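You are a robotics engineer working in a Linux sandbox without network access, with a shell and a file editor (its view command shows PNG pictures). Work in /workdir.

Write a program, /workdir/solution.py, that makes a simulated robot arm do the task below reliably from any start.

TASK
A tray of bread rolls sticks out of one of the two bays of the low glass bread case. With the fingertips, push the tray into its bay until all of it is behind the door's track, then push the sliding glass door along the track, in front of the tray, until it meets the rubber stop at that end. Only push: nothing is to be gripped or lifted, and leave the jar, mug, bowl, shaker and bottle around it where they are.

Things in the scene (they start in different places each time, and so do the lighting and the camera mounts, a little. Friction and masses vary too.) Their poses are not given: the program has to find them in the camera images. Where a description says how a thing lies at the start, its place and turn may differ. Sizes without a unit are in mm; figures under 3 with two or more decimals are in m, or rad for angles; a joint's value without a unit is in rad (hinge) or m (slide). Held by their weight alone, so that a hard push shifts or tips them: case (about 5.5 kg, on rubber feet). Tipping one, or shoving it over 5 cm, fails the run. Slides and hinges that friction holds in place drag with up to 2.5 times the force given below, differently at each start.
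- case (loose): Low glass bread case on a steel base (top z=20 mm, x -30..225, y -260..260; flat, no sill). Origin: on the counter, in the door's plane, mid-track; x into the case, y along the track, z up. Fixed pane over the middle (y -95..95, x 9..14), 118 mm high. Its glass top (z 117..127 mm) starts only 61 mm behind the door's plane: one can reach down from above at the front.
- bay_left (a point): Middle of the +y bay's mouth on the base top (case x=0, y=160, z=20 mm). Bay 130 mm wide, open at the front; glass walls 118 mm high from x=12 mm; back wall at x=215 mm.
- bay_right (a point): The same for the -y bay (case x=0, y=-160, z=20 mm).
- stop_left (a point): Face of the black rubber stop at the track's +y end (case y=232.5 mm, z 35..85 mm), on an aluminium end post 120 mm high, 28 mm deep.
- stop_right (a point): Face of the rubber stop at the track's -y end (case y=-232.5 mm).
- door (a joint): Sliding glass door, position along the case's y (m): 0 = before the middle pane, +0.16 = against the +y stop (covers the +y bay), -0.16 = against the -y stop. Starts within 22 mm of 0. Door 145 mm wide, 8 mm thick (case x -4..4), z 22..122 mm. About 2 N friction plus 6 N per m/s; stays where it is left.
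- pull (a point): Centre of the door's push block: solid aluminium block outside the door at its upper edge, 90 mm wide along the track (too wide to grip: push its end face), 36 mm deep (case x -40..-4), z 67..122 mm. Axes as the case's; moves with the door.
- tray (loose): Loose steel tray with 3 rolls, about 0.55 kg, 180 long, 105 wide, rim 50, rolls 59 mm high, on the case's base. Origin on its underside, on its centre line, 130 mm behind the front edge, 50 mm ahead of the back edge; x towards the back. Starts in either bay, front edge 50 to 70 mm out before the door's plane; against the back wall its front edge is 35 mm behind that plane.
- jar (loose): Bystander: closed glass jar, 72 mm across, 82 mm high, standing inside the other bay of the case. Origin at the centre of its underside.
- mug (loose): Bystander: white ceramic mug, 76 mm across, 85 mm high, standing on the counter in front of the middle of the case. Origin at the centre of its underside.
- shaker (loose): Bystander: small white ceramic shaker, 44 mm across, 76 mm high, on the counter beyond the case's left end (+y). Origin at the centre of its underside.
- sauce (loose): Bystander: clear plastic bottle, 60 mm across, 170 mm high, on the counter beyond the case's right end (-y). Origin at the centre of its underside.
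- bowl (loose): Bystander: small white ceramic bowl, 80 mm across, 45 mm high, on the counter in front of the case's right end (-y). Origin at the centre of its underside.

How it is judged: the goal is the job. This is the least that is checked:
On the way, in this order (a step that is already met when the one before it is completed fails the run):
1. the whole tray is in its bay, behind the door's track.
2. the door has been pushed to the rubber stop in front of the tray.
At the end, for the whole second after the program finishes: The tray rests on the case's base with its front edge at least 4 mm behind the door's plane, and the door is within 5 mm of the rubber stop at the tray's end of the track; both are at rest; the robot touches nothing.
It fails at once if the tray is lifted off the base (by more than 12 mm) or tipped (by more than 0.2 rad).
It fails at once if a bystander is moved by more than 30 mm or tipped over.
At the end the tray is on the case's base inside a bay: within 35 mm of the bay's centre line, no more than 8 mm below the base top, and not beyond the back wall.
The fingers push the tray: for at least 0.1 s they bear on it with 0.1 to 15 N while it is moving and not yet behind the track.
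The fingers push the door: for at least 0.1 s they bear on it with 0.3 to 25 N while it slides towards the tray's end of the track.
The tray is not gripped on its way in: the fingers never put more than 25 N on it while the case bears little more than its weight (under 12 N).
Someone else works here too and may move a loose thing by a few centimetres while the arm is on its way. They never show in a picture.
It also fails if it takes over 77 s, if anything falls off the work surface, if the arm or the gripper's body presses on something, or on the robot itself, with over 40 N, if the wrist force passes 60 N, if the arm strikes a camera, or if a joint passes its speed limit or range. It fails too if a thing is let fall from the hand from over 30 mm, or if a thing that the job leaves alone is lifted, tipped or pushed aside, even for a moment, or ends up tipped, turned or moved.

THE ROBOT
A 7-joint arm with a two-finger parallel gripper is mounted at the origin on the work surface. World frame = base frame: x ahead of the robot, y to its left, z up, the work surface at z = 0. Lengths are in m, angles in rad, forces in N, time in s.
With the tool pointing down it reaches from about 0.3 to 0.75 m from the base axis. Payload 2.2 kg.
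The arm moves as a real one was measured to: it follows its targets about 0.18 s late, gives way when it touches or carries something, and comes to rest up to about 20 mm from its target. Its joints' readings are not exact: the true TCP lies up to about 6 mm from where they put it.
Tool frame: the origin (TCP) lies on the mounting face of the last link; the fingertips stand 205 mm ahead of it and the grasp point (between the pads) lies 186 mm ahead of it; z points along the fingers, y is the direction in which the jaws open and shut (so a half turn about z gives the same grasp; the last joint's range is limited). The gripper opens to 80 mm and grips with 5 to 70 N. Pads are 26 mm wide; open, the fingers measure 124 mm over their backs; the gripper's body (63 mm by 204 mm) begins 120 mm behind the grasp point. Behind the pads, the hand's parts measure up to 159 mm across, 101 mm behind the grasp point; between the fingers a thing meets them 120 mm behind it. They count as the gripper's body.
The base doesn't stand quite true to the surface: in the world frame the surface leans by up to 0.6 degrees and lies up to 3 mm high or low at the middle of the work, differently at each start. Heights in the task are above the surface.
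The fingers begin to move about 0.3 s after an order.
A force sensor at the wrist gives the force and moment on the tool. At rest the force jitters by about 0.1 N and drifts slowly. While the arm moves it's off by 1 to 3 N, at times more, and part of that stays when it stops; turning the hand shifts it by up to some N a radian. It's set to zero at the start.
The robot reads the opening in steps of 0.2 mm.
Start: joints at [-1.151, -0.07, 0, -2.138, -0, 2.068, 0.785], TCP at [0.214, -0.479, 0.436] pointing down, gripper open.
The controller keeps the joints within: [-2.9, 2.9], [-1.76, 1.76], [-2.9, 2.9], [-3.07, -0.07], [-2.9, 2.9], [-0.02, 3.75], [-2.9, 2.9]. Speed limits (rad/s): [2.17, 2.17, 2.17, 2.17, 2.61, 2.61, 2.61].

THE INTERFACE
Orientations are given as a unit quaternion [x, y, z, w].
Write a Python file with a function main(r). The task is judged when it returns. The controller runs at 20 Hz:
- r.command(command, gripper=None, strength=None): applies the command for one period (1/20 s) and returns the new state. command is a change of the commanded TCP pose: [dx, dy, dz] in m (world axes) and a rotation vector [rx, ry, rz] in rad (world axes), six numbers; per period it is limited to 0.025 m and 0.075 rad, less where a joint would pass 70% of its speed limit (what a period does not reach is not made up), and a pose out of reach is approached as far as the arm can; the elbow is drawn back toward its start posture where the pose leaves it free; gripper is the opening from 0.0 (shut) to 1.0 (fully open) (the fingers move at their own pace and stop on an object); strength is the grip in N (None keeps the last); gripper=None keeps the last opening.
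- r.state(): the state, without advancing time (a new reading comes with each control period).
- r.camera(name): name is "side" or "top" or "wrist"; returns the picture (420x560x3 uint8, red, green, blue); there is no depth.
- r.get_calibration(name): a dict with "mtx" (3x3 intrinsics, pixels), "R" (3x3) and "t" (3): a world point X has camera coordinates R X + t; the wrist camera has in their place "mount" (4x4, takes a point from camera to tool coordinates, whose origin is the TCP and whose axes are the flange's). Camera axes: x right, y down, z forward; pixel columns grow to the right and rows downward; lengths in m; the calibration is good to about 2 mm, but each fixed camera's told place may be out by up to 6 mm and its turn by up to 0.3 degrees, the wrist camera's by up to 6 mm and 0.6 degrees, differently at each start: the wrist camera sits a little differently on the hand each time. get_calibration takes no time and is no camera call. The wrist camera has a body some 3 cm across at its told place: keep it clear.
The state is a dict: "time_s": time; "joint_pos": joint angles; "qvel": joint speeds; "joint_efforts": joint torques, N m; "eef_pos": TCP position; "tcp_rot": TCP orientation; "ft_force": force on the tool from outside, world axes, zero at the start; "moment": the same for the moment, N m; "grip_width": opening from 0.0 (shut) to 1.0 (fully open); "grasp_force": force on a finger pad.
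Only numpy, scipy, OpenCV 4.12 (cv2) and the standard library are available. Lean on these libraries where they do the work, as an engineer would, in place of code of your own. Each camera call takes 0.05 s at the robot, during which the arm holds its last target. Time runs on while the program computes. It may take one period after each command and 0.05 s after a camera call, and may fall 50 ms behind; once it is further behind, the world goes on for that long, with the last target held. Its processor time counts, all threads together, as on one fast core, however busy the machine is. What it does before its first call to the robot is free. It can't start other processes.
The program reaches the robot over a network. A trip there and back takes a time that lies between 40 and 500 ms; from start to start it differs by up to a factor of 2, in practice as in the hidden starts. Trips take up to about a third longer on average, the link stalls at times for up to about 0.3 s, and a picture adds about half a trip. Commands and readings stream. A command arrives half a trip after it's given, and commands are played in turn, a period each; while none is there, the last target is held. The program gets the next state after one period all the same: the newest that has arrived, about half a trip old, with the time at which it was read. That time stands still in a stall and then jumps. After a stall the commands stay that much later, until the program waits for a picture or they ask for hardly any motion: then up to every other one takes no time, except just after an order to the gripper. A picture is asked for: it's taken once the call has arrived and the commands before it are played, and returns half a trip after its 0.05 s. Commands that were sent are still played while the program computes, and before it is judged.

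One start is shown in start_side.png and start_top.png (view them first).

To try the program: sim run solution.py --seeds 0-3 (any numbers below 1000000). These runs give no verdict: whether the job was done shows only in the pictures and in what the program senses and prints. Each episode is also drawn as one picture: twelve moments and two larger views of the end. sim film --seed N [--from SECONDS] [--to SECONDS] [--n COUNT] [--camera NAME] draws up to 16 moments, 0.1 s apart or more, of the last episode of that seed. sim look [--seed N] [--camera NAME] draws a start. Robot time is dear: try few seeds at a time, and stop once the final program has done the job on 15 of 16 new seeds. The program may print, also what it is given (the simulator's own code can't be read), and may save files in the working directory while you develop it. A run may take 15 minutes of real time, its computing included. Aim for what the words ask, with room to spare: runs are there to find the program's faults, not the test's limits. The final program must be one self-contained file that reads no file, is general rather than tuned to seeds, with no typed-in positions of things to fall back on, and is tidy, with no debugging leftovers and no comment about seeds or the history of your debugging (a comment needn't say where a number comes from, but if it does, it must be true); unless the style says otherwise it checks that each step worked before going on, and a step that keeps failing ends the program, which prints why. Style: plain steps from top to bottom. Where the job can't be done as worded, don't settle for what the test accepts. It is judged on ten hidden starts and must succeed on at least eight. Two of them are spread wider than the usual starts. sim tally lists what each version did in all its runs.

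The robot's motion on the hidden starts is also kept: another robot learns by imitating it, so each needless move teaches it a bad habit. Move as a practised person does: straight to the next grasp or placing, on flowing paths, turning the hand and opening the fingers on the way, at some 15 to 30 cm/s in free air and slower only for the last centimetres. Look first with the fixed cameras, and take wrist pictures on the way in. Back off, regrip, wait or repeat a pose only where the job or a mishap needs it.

View /workdir/start_side.png

View /workdir/start_top.png

```bash
cd /workdir; ls -la; sim --help; sim run --help; sim look --help; nproc; python3 -c "import cv2, scipy, numpy; print(cv2.__version__, scipy.__version__, numpy.__version__)"; python3 -c "import matplotlib"
```

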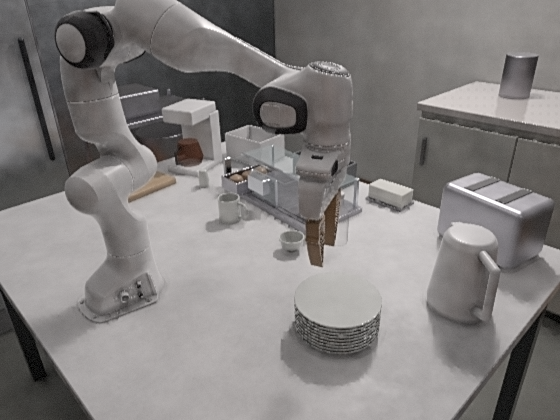

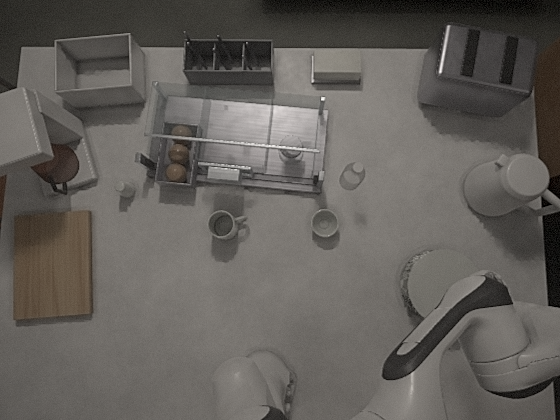

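```text
total 644
drwxr-xr-x  3 agent agent   4096 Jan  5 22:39 .
drwxr-xr-x 23 root  root    4096 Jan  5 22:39 ..
drwxr-xr-x  2 agent agent   4096 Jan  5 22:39 pics
-rw-r--r--  1 agent agent 319608 Jan  1  1970 start_side.png
-rw-r--r--  1 agent agent 323013 Jan  1  1970 start_top.png
usage: sim [-h] {run,look,film,tally} ...

positional arguments:
  {run,look,film,tally}

options:
  -h, --help            show this help message and exit
usage: sim run [-h] [--seeds SEEDS] [--film] program

positional arguments:
  program

options:
  -h, --help     show this help message and exit
  --seeds SEEDS
  --film
usage: sim look [-h] [--seed SEED] [--camera CAMERA]

options:
  -h, --help       show this help message and exit
  --seed SEED
  --camera CAMERA
4
4.12.0 1.16.1 2.3.5
Traceback (most recent call last):
  File "<string>", line 1, in <module>
    import matplotlib
ModuleNotFoundError: No module named 'matplotlib'
```

```bash
cd /workdir; sim look --seed 1; sim look --seed 2 --camera top; sim look --seed 2 --camera wrist; ls -la pics; sim film --help; sim tally
```

```text
picture: /workdir/pics/look_1.png
picture: /workdir/pics/look_2.png
picture: /workdir/pics/look_3.png
total 908
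drwxr-xr-x 2 agent agent   4096 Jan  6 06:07 .
drwxr-xr-x 3 agent agent   4096 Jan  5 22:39 ..
-rw-r--r-- 1 agent agent 312401 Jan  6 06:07 look_1.png
-rw-r--r-- 1 agent agent 331294 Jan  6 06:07 look_2.png
-rw-r--r-- 1 agent agent 272703 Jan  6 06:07 look_3.png
usage: sim film [-h] [--seed SEED] [--from START] [--to STOP] [--n N]
                [--camera CAMERA]

options:
  -h, --help       show this help message and exit
  --seed SEED
  --from START
  --to STOP
  --n N
  --camera CAMERA
no runs yet
```

View /workdir/pics/look_1.png

View /workdir/pics/look_2.png

View /workdir/pics/look_3.png

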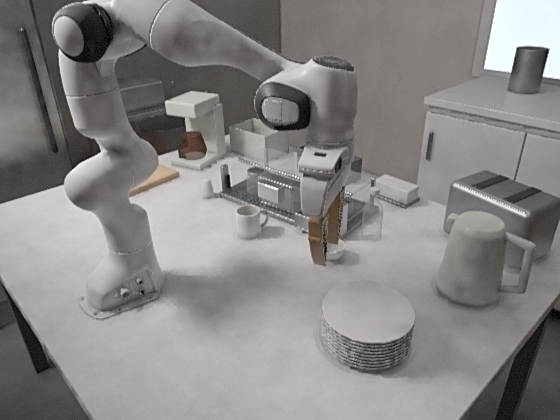

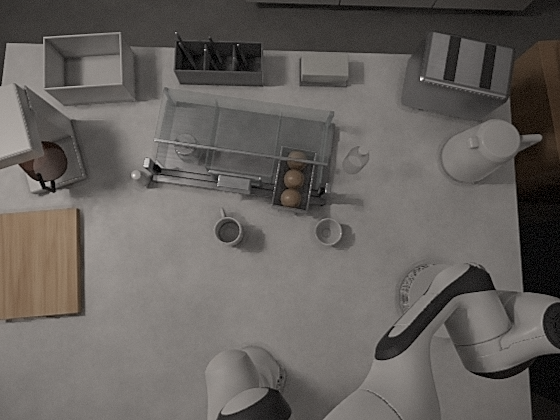

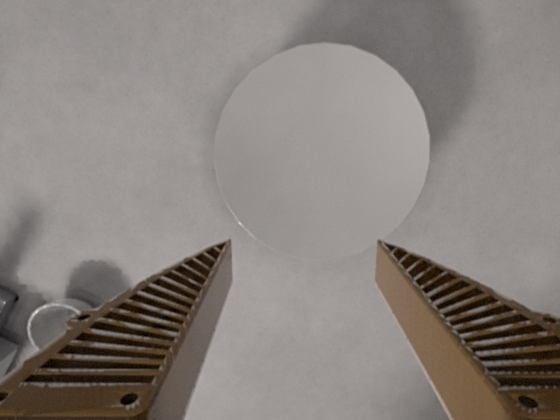

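```bash
cd /workdir; mkdir -p data; cat > grab.py <<'E'
import numpy as np, cv2, pickle, time
def main(r):
    d={'s':r.state()}
    for n in ('top','side','wrist'):
        d[n]=r.camera(n); d['c'+n]=r.get_calibration(n)
        print(n,d['c'+n], r.state()['time_s'])
    d['top2']=r.camera('top')
    print(d['s'])
    k=int(abs(d['ctop']['t'][0])*1e7)%100000
    print('key',k)
    pickle.dump(d,open('data/g_%d.pkl'%k,'wb'))
E
sim run grab.py --seeds 0-1; ls data pics
```

```text
seed 0: ran (3.47 s)
  peaks (forces smoothed over 0.04 s; joint_speed as a share of its limit): {'wrist_N': 0.09, 'joint_speed': 0.0}
  printed:
    top {'mtx': array([[414.12122302,   0.        , 279.83075933],
           [  0.        , 414.12122302, 207.79428788],
           [  0.        ,   0.        ,   1.        ]]), 'R': array([[-0.00732168, -0.99996643, -0.00367931],
           [-0.98949685,  0.00777613, -0.14434514],
           [ 0.14436891,  0.00258382, -0.98952056]]), 't': array([-0.06624865,  0.47410713,  1.1595318 ])} 0.3667
    side {'mtx': array([[449.65054266,   0.        , 276.52367209],
           [  0.        , 449.65054266, 204.88044895],
           [  0.        ,   0.        ,   1.        ]]), 'R': array([[ 0.74171058, -0.67070683,  0.00421556],
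           [-0.30553174, -0.34345838, -0.88808034],
           [ 0.59708942,  0.6574106 , -0.45966894]]), 't': array([-0.39390652,  0.19286696,  1.22119151])} 0.9083
    wrist {'mtx': array([[353.87068993,   0.        , 285.52532954],
           [  0.        , 353.87068993, 210.8832905 ],
           [  0.        ,   0.        ,   1.        ]]), 'mount': array([[-2.31647120e-04, -9.72774732e-01, -2.31752600e-01,
             6.88938604e-02],
           [ 9.99999913e-01, -3.05727107e-04,  2.83735778e-04,
            -7.81107091e-03],
           [-3.46864048e-04, -2.31752515e-01,  9.72774718e-01,
             2.11494362e-02],
           [ 0.00000000e+00,  0.00000000e+00,  0.00000000e+00,
             1.00000000e+00]])} 1.425
    {'time_s': 0.0, 'joint_pos': array([-1.15100175e+00, -6.78222108e-02,  3.80565280e-06, -2.13900741e+00,
           -2.57847364e-08,  2.06791341e+00,  7.85003685e-01]), 'qvel': array([-0.00309092, -0.0013092 , -0.00283563, -0.00037033,  0.00131237,
            0.00494177,  0.0005659 ]), 'joint_efforts': array([ -0.07396275, -28.18925756,  -0.11638816,  23.04411757,
             0.55817595,   2.51130536,   0.07816768]), 'eef_pos': array([ 0.21399604, -0.47945614,  0.43473194]), 'tcp_rot': array([ 0.83891872, -0.54425427, -0.00137246, -0.00089022]), 'ft_force': array([0., 0., 0.]), 'moment': array([-0.00440378, -0.00284853, -0.00662398]), 'grasp_force': 0.0, 'grip_width': 0.9999503105590062}
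    key 62486
seed 1: ran (2.96 s)
  peaks (forces smoothed over 0.04 s; joint_speed as a share of its limit): {'wrist_N': 0.04, 'joint_speed': 0.0}
  printed:
    top {'mtx': array([[414.12122302,   0.        , 279.83075933],
           [  0.        , 414.12122302, 207.79428788],
           [  0.        ,   0.        ,   1.        ]]), 'R': array([[-1.99888447e-02, -9.99795393e-01, -3.10117798e-03],
           [-9.89209505e-01,  2.02272897e-02, -1.45104830e-01],
           [ 1.45137869e-01,  1.67236822e-04, -9.89411427e-01]]), 't': array([-0.04519994,  0.47093821,  1.17956464])} 0.2917
    side {'mtx': array([[449.65054266,   0.        , 276.52367209],
           [  0.        , 449.65054266, 204.88044895],
           [  0.        ,   0.        ,   1.        ]]), 'R': array([[ 0.72963091, -0.68321223, -0.02932209],
           [-0.34569534, -0.33150753, -0.87783682],
           [ 0.59002836,  0.65063339, -0.47806143]]), 't': array([-0.37693424,  0.21150486,  1.22115485])} 0.6417
    wrist {'mtx': array([[353.87068993,   0.        , 285.52532954],
           [  0.        , 353.87068993, 210.8832905 ],
           [  0.        ,   0.        ,   1.        ]]), 'mount': array([[-2.31647120e-04, -9.72774732e-01, -2.31752600e-01,
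             6.88946685e-02],
           [ 9.99999913e-01, -3.05727107e-04,  2.83735778e-04,
            -7.81805121e-03],
           [-3.46864048e-04, -2.31752515e-01,  9.72774718e-01,
             2.11547949e-02],
           [ 0.00000000e+00,  0.00000000e+00,  0.00000000e+00,
             1.00000000e+00]])} 1.1417
    {'time_s': 0.0, 'joint_pos': array([-1.15099973e+00, -6.78185271e-02,  4.53339137e-07, -2.13900947e+00,
            6.88026409e-07,  2.06792089e+00,  7.84998987e-01]), 'qvel': array([-0.00258447, -0.0003981 ,  0.00322523,  0.00267757,  0.00185584,
            0.00268294,  0.00128523]), 'joint_efforts': array([  0.20809709, -28.23348331,   0.1854244 ,  23.04627407,
             0.5777583 ,   2.51186451,   0.07725174]), 'eef_pos': array([ 0.21399571, -0.47945708,  0.4347297 ]), 'tcp_rot': array([ 0.83891954, -0.544253  , -0.0013715 , -0.00089011]), 'ft_force': array([0., 0., 0.]), 'moment': array([ 0.00653661, -0.01495546,  0.00442472]), 'grasp_force': 0.0, 'grip_width': 0.9999503105590062}
    key 51999
2 run
data:
g_51999.pkl
g_62486.pkl

pics:
look_1.png
look_2.png
look_3.png
```

```bash
cd /workdir; for s in 3 4 5 6 7 8 9 10 11 12 13 14; do f=$(sim look --seed $s --camera top | awk '{print $2}'); cp $f data/top_$s.png; done; ls pics
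cat > m.py <<'E'
import cv2,numpy as np,pickle
ims=[cv2.resize(cv2.imread(f'data/top_{s}.png')[50:270,100:400],None,fx=1.7,fy=1.7,interpolation=cv2.INTER_CUBIC) for s in range(3,15)]
cv2.imwrite('v.png',np.vstack([np.hstack(ims[i:i+3]) for i in range(0,12,3)]))
ims=[cv2.resize(pickle.load(open(f'data/g_{k}.pkl','rb'))['top'][60:220,110:380,::-1],None,fx=5,fy=5,interpolation=cv2.INTER_CUBIC) for k in (62486,51999)]
cv2.imwrite('v2.png',np.vstack(ims))
E
python3 m.py
```

View /workdir/v.png

View /workdir/v2.png

```text
look_1.png
look_10.png
look_11.png
look_12.png
look_13.png
look_14.png
look_15.png
look_2.png
look_3.png
look_4.png
look_5.png
look_6.png
look_7.png
look_8.png
look_9.png
```

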